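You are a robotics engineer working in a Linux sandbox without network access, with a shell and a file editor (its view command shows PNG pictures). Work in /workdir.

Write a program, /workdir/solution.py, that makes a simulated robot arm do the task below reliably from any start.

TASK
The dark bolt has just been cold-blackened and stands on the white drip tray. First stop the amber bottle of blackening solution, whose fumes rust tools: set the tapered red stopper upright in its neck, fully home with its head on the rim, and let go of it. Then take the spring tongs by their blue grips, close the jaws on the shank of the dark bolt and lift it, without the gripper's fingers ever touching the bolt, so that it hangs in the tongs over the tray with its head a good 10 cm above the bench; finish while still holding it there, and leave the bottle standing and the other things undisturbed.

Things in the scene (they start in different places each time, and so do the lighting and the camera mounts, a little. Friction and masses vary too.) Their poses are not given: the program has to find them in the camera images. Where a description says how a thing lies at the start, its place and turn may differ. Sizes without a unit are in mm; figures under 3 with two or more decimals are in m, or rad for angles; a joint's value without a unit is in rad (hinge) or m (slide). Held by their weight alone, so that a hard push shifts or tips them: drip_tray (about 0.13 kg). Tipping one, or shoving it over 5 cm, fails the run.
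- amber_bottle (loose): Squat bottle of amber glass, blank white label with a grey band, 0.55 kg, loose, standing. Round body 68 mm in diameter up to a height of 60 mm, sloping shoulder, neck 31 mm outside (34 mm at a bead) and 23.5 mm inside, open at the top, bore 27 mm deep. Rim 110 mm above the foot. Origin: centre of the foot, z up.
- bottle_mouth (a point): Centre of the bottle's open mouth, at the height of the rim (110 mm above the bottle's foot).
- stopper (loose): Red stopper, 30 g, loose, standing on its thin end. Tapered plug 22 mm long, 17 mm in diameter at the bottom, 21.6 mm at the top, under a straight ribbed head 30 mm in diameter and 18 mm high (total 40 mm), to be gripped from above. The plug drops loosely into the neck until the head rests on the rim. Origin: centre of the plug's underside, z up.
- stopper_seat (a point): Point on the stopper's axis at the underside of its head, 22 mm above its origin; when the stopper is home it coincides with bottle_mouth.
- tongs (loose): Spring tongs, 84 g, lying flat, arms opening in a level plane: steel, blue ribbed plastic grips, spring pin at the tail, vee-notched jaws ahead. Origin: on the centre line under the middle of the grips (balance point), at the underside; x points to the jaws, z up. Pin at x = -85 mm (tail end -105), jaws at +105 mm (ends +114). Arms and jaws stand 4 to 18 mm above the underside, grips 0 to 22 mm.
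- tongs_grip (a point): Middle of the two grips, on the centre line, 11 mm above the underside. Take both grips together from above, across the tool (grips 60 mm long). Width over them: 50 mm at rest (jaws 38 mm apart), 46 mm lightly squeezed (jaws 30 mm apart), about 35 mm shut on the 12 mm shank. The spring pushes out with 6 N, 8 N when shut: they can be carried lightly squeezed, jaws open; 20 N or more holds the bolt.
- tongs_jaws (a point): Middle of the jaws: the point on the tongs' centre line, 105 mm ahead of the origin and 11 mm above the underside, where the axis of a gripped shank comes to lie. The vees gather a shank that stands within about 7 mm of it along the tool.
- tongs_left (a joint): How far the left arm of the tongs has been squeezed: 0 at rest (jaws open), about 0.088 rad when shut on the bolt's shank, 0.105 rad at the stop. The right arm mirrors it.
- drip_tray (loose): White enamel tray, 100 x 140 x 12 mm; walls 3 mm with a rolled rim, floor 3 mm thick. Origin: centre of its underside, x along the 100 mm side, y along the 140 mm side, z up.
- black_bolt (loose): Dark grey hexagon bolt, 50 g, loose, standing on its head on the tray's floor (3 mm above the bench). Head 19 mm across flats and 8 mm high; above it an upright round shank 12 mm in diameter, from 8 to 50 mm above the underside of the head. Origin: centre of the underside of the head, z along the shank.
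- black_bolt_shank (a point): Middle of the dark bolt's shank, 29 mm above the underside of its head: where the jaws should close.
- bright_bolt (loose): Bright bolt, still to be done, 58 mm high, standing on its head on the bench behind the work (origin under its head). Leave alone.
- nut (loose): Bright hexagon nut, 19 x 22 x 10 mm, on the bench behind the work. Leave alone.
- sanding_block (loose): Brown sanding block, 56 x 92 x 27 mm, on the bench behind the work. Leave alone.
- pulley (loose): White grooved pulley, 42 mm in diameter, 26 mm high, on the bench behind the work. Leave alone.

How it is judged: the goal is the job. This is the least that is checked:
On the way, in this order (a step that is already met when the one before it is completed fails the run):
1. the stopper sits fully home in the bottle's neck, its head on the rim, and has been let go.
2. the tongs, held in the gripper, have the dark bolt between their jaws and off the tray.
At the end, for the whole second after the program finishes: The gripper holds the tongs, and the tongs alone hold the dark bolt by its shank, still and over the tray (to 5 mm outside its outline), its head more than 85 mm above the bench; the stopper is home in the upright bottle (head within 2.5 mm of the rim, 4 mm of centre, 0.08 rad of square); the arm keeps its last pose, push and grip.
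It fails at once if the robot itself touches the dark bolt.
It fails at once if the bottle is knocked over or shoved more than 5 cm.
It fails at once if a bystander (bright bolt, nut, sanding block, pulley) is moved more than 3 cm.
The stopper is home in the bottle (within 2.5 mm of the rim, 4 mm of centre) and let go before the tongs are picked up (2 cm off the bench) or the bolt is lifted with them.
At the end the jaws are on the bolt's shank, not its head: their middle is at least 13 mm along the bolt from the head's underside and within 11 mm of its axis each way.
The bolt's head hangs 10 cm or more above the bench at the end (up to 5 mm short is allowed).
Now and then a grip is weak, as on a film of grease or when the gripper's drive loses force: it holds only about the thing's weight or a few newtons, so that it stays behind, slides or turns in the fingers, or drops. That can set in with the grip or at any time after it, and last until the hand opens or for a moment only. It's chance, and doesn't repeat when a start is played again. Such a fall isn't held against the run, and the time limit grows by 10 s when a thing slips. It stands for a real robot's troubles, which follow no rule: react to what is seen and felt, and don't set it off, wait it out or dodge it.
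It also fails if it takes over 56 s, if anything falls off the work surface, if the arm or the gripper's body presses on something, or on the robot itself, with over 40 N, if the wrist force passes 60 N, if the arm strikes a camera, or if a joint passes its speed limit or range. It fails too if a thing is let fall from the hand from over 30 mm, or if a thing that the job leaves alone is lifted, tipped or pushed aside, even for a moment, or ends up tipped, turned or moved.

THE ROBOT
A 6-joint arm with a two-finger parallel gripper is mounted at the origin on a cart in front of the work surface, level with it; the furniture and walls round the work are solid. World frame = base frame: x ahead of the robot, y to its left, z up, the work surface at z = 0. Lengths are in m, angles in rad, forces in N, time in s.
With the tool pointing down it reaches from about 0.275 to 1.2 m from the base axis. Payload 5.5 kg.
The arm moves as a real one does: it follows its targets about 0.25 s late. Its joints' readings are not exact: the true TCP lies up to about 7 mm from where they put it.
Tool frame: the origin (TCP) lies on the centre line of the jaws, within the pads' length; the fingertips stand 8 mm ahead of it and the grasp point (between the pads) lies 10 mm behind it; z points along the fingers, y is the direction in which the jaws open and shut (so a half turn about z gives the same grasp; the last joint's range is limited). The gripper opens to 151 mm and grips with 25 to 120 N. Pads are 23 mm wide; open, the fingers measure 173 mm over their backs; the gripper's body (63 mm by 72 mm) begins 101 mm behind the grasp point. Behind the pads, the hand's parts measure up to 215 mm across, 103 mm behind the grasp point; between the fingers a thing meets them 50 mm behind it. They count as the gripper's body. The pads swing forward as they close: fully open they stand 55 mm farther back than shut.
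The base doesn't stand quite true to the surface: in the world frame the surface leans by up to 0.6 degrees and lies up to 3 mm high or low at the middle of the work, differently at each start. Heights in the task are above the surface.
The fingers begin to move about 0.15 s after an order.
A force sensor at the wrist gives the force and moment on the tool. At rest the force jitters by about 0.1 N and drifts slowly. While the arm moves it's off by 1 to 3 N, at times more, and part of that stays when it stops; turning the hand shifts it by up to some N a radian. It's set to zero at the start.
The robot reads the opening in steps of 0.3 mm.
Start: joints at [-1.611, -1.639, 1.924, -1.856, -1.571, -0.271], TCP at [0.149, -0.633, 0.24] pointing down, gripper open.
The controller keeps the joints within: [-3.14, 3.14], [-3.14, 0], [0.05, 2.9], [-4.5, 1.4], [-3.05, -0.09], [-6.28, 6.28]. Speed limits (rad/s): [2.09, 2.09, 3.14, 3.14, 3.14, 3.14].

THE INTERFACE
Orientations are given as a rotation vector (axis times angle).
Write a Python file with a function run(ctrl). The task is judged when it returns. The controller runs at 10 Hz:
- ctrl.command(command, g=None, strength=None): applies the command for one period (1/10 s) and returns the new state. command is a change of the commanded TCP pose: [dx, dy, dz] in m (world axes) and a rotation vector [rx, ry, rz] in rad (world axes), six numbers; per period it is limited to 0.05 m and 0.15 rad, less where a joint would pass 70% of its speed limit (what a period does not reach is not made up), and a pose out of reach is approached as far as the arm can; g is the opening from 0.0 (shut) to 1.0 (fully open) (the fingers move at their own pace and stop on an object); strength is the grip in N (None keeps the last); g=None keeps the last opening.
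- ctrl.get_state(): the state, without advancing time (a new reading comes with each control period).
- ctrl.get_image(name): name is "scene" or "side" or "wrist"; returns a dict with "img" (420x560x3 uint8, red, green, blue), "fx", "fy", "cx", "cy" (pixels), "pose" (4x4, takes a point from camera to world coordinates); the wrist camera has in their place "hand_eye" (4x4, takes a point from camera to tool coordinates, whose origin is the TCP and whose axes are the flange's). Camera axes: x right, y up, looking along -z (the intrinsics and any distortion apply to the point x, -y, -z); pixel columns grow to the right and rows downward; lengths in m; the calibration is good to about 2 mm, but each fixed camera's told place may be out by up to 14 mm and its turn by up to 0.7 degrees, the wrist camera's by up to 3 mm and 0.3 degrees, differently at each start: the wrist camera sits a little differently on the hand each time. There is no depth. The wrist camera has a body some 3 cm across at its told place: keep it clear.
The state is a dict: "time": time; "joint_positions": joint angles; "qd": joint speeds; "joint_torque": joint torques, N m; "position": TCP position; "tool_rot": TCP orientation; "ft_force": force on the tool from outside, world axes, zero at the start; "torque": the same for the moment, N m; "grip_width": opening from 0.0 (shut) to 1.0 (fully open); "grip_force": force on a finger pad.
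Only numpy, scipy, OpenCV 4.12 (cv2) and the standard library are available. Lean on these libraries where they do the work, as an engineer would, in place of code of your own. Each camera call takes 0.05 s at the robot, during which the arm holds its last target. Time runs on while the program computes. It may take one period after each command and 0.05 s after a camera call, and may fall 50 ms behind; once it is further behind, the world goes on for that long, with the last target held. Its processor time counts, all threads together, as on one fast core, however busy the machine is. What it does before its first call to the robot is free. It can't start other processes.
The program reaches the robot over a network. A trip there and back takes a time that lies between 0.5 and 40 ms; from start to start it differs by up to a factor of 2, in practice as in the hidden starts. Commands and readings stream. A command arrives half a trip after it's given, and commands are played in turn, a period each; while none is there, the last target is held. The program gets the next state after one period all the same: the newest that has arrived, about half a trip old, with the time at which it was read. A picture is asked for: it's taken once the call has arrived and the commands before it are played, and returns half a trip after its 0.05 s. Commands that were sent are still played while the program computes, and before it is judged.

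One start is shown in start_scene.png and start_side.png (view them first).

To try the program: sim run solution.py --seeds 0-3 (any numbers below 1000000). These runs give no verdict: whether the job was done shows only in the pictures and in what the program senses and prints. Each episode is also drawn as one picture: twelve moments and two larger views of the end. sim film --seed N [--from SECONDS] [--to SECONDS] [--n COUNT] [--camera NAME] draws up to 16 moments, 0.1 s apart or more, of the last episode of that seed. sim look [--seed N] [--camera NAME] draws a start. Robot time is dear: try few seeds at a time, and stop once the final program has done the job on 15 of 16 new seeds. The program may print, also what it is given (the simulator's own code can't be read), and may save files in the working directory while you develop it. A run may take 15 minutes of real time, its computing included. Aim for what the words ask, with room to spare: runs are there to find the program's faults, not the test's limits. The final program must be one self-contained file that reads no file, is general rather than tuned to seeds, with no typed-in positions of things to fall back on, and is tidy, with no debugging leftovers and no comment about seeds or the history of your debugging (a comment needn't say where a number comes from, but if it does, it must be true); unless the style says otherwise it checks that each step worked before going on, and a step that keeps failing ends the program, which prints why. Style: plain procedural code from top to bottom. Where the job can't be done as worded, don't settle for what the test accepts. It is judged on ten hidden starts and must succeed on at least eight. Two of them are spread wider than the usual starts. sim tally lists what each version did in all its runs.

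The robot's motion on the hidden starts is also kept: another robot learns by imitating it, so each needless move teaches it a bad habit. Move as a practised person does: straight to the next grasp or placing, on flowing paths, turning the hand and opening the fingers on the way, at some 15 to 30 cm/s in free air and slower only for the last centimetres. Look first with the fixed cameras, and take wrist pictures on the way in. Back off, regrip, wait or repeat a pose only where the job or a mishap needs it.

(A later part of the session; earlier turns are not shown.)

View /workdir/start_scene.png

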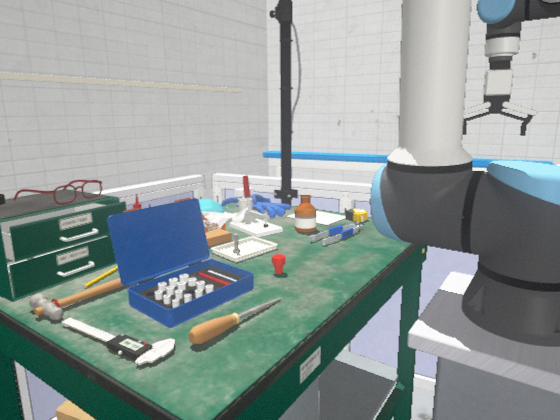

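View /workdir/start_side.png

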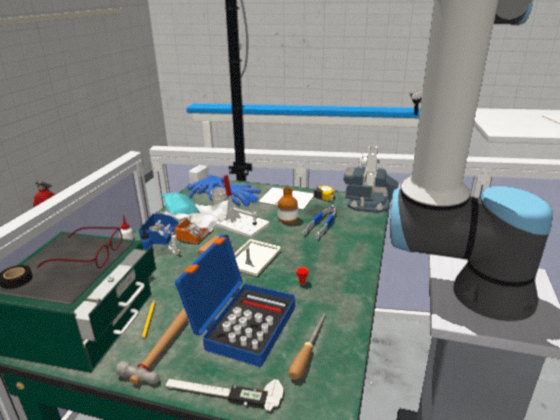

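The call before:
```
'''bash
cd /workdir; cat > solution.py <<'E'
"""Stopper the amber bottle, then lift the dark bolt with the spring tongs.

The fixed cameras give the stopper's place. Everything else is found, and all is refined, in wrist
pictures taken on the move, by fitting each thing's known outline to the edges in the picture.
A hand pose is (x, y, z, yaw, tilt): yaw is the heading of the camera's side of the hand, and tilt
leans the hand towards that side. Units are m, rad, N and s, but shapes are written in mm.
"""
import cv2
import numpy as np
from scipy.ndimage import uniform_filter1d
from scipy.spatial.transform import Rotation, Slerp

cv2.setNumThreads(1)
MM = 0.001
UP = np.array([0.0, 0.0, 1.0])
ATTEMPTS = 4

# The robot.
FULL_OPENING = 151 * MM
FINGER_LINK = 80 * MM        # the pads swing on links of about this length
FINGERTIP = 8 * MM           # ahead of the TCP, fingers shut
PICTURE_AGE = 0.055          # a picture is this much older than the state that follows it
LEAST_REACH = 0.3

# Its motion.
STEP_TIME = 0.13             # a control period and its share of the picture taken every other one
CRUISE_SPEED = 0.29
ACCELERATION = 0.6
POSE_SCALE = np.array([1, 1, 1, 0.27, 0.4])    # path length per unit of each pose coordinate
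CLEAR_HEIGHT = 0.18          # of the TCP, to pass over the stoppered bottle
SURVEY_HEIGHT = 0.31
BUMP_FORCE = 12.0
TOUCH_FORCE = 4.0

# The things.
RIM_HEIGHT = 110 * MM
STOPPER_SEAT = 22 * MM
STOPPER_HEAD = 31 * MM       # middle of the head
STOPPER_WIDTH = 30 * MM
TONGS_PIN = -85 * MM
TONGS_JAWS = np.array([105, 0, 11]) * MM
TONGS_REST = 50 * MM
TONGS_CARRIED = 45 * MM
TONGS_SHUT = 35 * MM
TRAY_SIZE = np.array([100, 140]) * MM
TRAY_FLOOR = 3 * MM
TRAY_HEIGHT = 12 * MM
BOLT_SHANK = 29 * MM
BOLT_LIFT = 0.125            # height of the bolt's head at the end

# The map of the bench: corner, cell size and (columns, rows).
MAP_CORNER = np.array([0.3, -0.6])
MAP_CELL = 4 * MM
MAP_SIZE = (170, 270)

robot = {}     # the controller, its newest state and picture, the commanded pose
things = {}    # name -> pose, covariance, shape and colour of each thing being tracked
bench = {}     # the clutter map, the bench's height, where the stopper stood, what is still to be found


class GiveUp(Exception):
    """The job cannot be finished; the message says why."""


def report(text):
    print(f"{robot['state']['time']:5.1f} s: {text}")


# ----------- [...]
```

```text
seed 5: stopped at 56.00 s: out of time (56.0 s)
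  peaks : {'wrist_N': 17.16, 'joint_speed': 0.31}
    Traceback (most recent call last):
      File "/workdir/dev/try.py", line 1175, in run
        try: _run(c)
             ~~~~^^^
      File "/workdir/dev/try.py", line 1145, in run
        take_bolt()
        ~~~~~~~~~^^
      File "/workdir/dev/try.py", line 1127, in take_bolt
        put_tongs_back()
        ~~~~~~~~~~~~~~^^
      File "/workdir/dev/try.py", line 1042, in put_tongs_back
        if not tongs_gone() and travel(lambda: over() + [raised(taken_at, 35 * MM)], end_speed=0.07, stop=tongs_gone):
                                ~~~~~~^^^^^^^^^^^^^^^^^^^^^^^^^^^^^^^^^^^^^^^^^^^^^^^^^^^^^^^^^^^^^^^^^^^^^^^^^^^^^^^
      File "/workdir/dev/try.py", line 706, in travel
        step_and_look(robot["pose"] + change / excess, width)
        ~~~~~~~~~~~~~^^^^^^^^^^^^^^^^^^^^^^^^^^^^^^^^^^^^^^^^
      File "/workdir/dev/try.py", line 671, in step_and_look
        step(pose, width)
        ~~~~^^^^^^^^^^^^^
      File "/workdir/dev/try.py", line 652, in step
        robot["state"] = robot["ctrl"].command(change, g=opening, strength=strength)
                         ~~~~~~~~~~~~~~~~~~~~~^^^^^^^^^^^^^^^^^^^^^^^^^^^^^^^^^^^^^^
      File "/workdir/dev/try.py", line 1152, in command
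        r=s.c.command(cmd,g=g,strength=strength); s.log.append(('cmd',np.array(cmd),g,strength,r)); return r
    Over: ended
    
    During handling of the above exception, another exception occurred:
    
    Traceback (most recent call last):
      File "/workdir/dev/try.py", line 1178, in run
        c.log+=_LOG+[('bench',dict(bench))]; c.save('r')
                                             ~~~~~~^^^^^
      File "/workdir/dev/try.py", line 1158, in save
        f='/workdir/data/%s_%d.pkl'%(tag,int(time.time()*1000)%10**9); pickle.dump(s.log,open(f,'wb')); print('saved',f)
                                                                       ~~~~~~~~~~~^^^^^^^^^^^^^^^^^^^^
    OSError: [Errno 27] File too large
       6.4 pick_stopper True w=28.5 gf=24.5 F[-2.6  0.8  9.9] p[463.6  58.3  32.1] yaw -1.86 stopH[ 0.3  0.  31.6] m0.93
       10.4 set_down True w=50.0 gf=0.0 F[ 0.8 -0.1 -0.2] p[ 561.6 -261.8  119.1] yaw -1.82 bott[ 561.5 -262.    -1.2] m1.00 stopH[ 0.1  0.1 32.1] m1.00
     10.5 s: the stopper is home
       13.5 pick_tongs True w=45.3 gf=7.7 F[-1.9  1.2 16.2] p[471.5 -99.3  11.5] yaw -1.78 tongH[-0.1  0.  11. ] m0.97
     18.2 s: the bolt cannot be seen where expected
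       18.2 bring_jaws_to_bolt False w=45.3 gf=5.9 F[ 0.  -0.6 -1.1] p[571.   23.2  78.7] yaw 0.25 tongH[-0.6  0.2 12.4] m0.96
       25.3 pick_tongs True w=45.3 gf=7.5 F[-1.7  1.5 16.3] p[ 471.1 -100.1   12.2] yaw -1.78 tongH[-0.4  0.  11.2] m0.96
     29.9 s: the bolt cannot be seen where expected
       29.9 bring_jaws_to_bolt False w=45.3 gf=5.8 F[-0.2 -0.6 -0.5] p[571.9  23.   79.7] yaw 0.25 tongH[-1.3  0.2 13.3] m0.96
       37.0 pick_tongs True w=45.3 gf=7.6 F[-2.4  1.3 16.7] p[ 470.9 -100.1   12.1] yaw -1.78 tongH[-0.4  0.  11.2] m0.97
     41.7 s: the bolt cannot be seen where expected
       41.7 bring_jaws_to_bolt False w=45.3 gf=5.8 F[ 0.1 -0.5 -0.2] p[571.9  23.2  79.6] yaw 0.25 tongH[-1.4  0.2 13.1] m0.96
       48.7 pick_tongs True w=45.3 gf=7.4 F[-2.2  1.3 16.8] p[ 470.6 -100.    12.1] yaw -1.78 tongH[-0.4  0.  11.2] m0.97
     53.4 s: the bolt cannot be seen where expected
       53.4 bring_jaws_to_bolt False w=45.3 gf=5.8 F[-0.1 -0.6 -0.6] p[571.8  23.2  79.7] yaw 0.25 tongH[-1.3  0.2 13.2] m0.96
seed 6: ran (20.39 s, 0.07 s of it while the program computed)
  peaks : {'wrist_N': 14.74, 'joint_speed': 0.41}
       5.7 pick_stopper True w=28.2 gf=24.7 F[-3.2  0.6 10.5] p[577.   35.3  38.7] yaw -1.86 stopH[ 0.  0. 32.] m0.96 bott[702.   71.5   3.5] m0.72
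       9.6 set_down True w=50.0 gf=0.0 F[-0.3 -0.5  0.1] p[695.6  69.2 126.9] yaw -0.66 stopH[-0.2  0.2 33. ] m1.00 bott[695.4  69.2   5.7] m1.00
      9.7 s: the stopper is home
       14.4 pick_tongs True w=45.3 gf=7.1 F[-1.5  1.7 13.8] p[ 434.3 -207.7   18.8] yaw 1.23 tongH[ 0.4 -0.  11.1] m0.97
       16.7 bring_jaws_to_bolt True w=45.3 gf=6.0 F[ 0.  -0.9 -1.2] p[ 551.2 -222.8   44. ] yaw 1.19 tongH[-0.6 -0.  11.6] m0.96 bolt[ 589.6 -125.9    9.5] m0.45
       19.0 lift_bolt True w=32.7 gf=42.3 F[-0.9 -0.4 -1.1] p[ 551.2 -222.9  160.4] yaw 1.19 tongH[-0.7 -0.1 11.2] m0.96
     19.0 s: the bolt hangs in the tongs over the tray
    saved /workdir/data/r_224378565.pkl
seed 7: ran (21.37 s, 0.05 s of it while the program computed)
  peaks : {'wrist_N': 20.46, 'joint_speed': 0.39}
       7.1 pick_stopper True w=28.2 gf=24.7 F[-2.6 -0.1  9.8] p[450.6 101.6  36.7] yaw -0.99 stopH[-0.2  0.  31.8] m0.93
       11.4 set_down True w=50.0 gf=0.0 F[ 0.  -0.  -0.2] p[ 583.3 -219.2  123.3] yaw 0.01 tong[ 467.6 -234.8    2.9] m0.97 bott[ 583.4 -219.     2.2] m1.00 bolt[542.9   4.1   2.7] m0.98 stopH[-0.1 -0.1 32.6] m1.00
     11.5 s: the stopper is home
       15.0 pick_tongs True w=45.3 gf=6.9 F[-1.3  0.7 12.7] p[ 469.5 -235.4   14.8] yaw 0.99 tongH[ 0.2 -0.  11.1] m0.97
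       17.7 bring_jaws_to_bolt True w=45.3 gf=5.9 F[-0.2 -0.1 -1.1] p[495.  -89.8  40.7] yaw 1.05 tongH[-0.9  0.1 12.6] m0.96 bolt[546.6   0.8   3. ] m0.84
       20.0 lift_bolt True w=32.7 gf=42.3 F[-0.6 -0.1 -1.3] p[495.4 -89.8 158.7] yaw 1.05 tongH[-1.  -0.  12.1] m0.93
     20.0 s: the bolt hangs in the tongs over the tray
    saved /workdir/data/r_224385045.pkl
seed 8: ran (20.24 s)
  peaks : {'wrist_N': 19.88, 'joint_speed': 0.35}
       6.5 pick_stopper True w=27.9 gf=24.7 F[-2.2  0.4  9.5] p[416.4 110.2  40.2] yaw -1.52 stopH[ 0.2  0.  32.5] m1.00
       10.5 set_down True w=50.0 gf=0.0 F[-0.3  0.5 -0.1] p[574.8  26.8 128.2] yaw -2.28 tong[514.6 -70.6   3.6] m0.99 stopH[-1.2  0.1 39.4] m0.96 bott[575.7  27.8   2.5] m1.00
     10.6 s: the stopper is home
       13.8 pick_tongs True w=45.3 gf=6.7 F[-2.2  1.8 11.9] p[516.3 -72.3  15.2] yaw -3.04 tongH[ 0.7  0.  11.1] m0.96
       16.6 bring_jaws_to_bolt True w=45.3 gf=6.0 F[ 0.   0.6 -1.1] p[ 535.5 -183.    43.7] yaw -2.43 bolt[ 457.5 -251.4    5.1] m0.64 tongH[-1.   0.1 12.7] m0.96
       18.9 lift_bolt True w=32.7 gf=42.3 F[-0.4  0.8 -1.7] p[ 535.6 -182.9  160.5] yaw -2.43 tongH[-1.1 -0.  12.2] m0.93
     18.9 s: the bolt hangs in the tongs over the tray
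    saved /workdir/data/r_224417084.pkl
seed 5 drawn, picture: /workdir/pics/film_11_5.png
seed 6 drawn, picture: /workdir/pics/film_11_6.png
seed 7 drawn, picture: /workdir/pics/film_11_7.png
seed 8 drawn, picture: /workdir/pics/film_11_8.png
4 run
```

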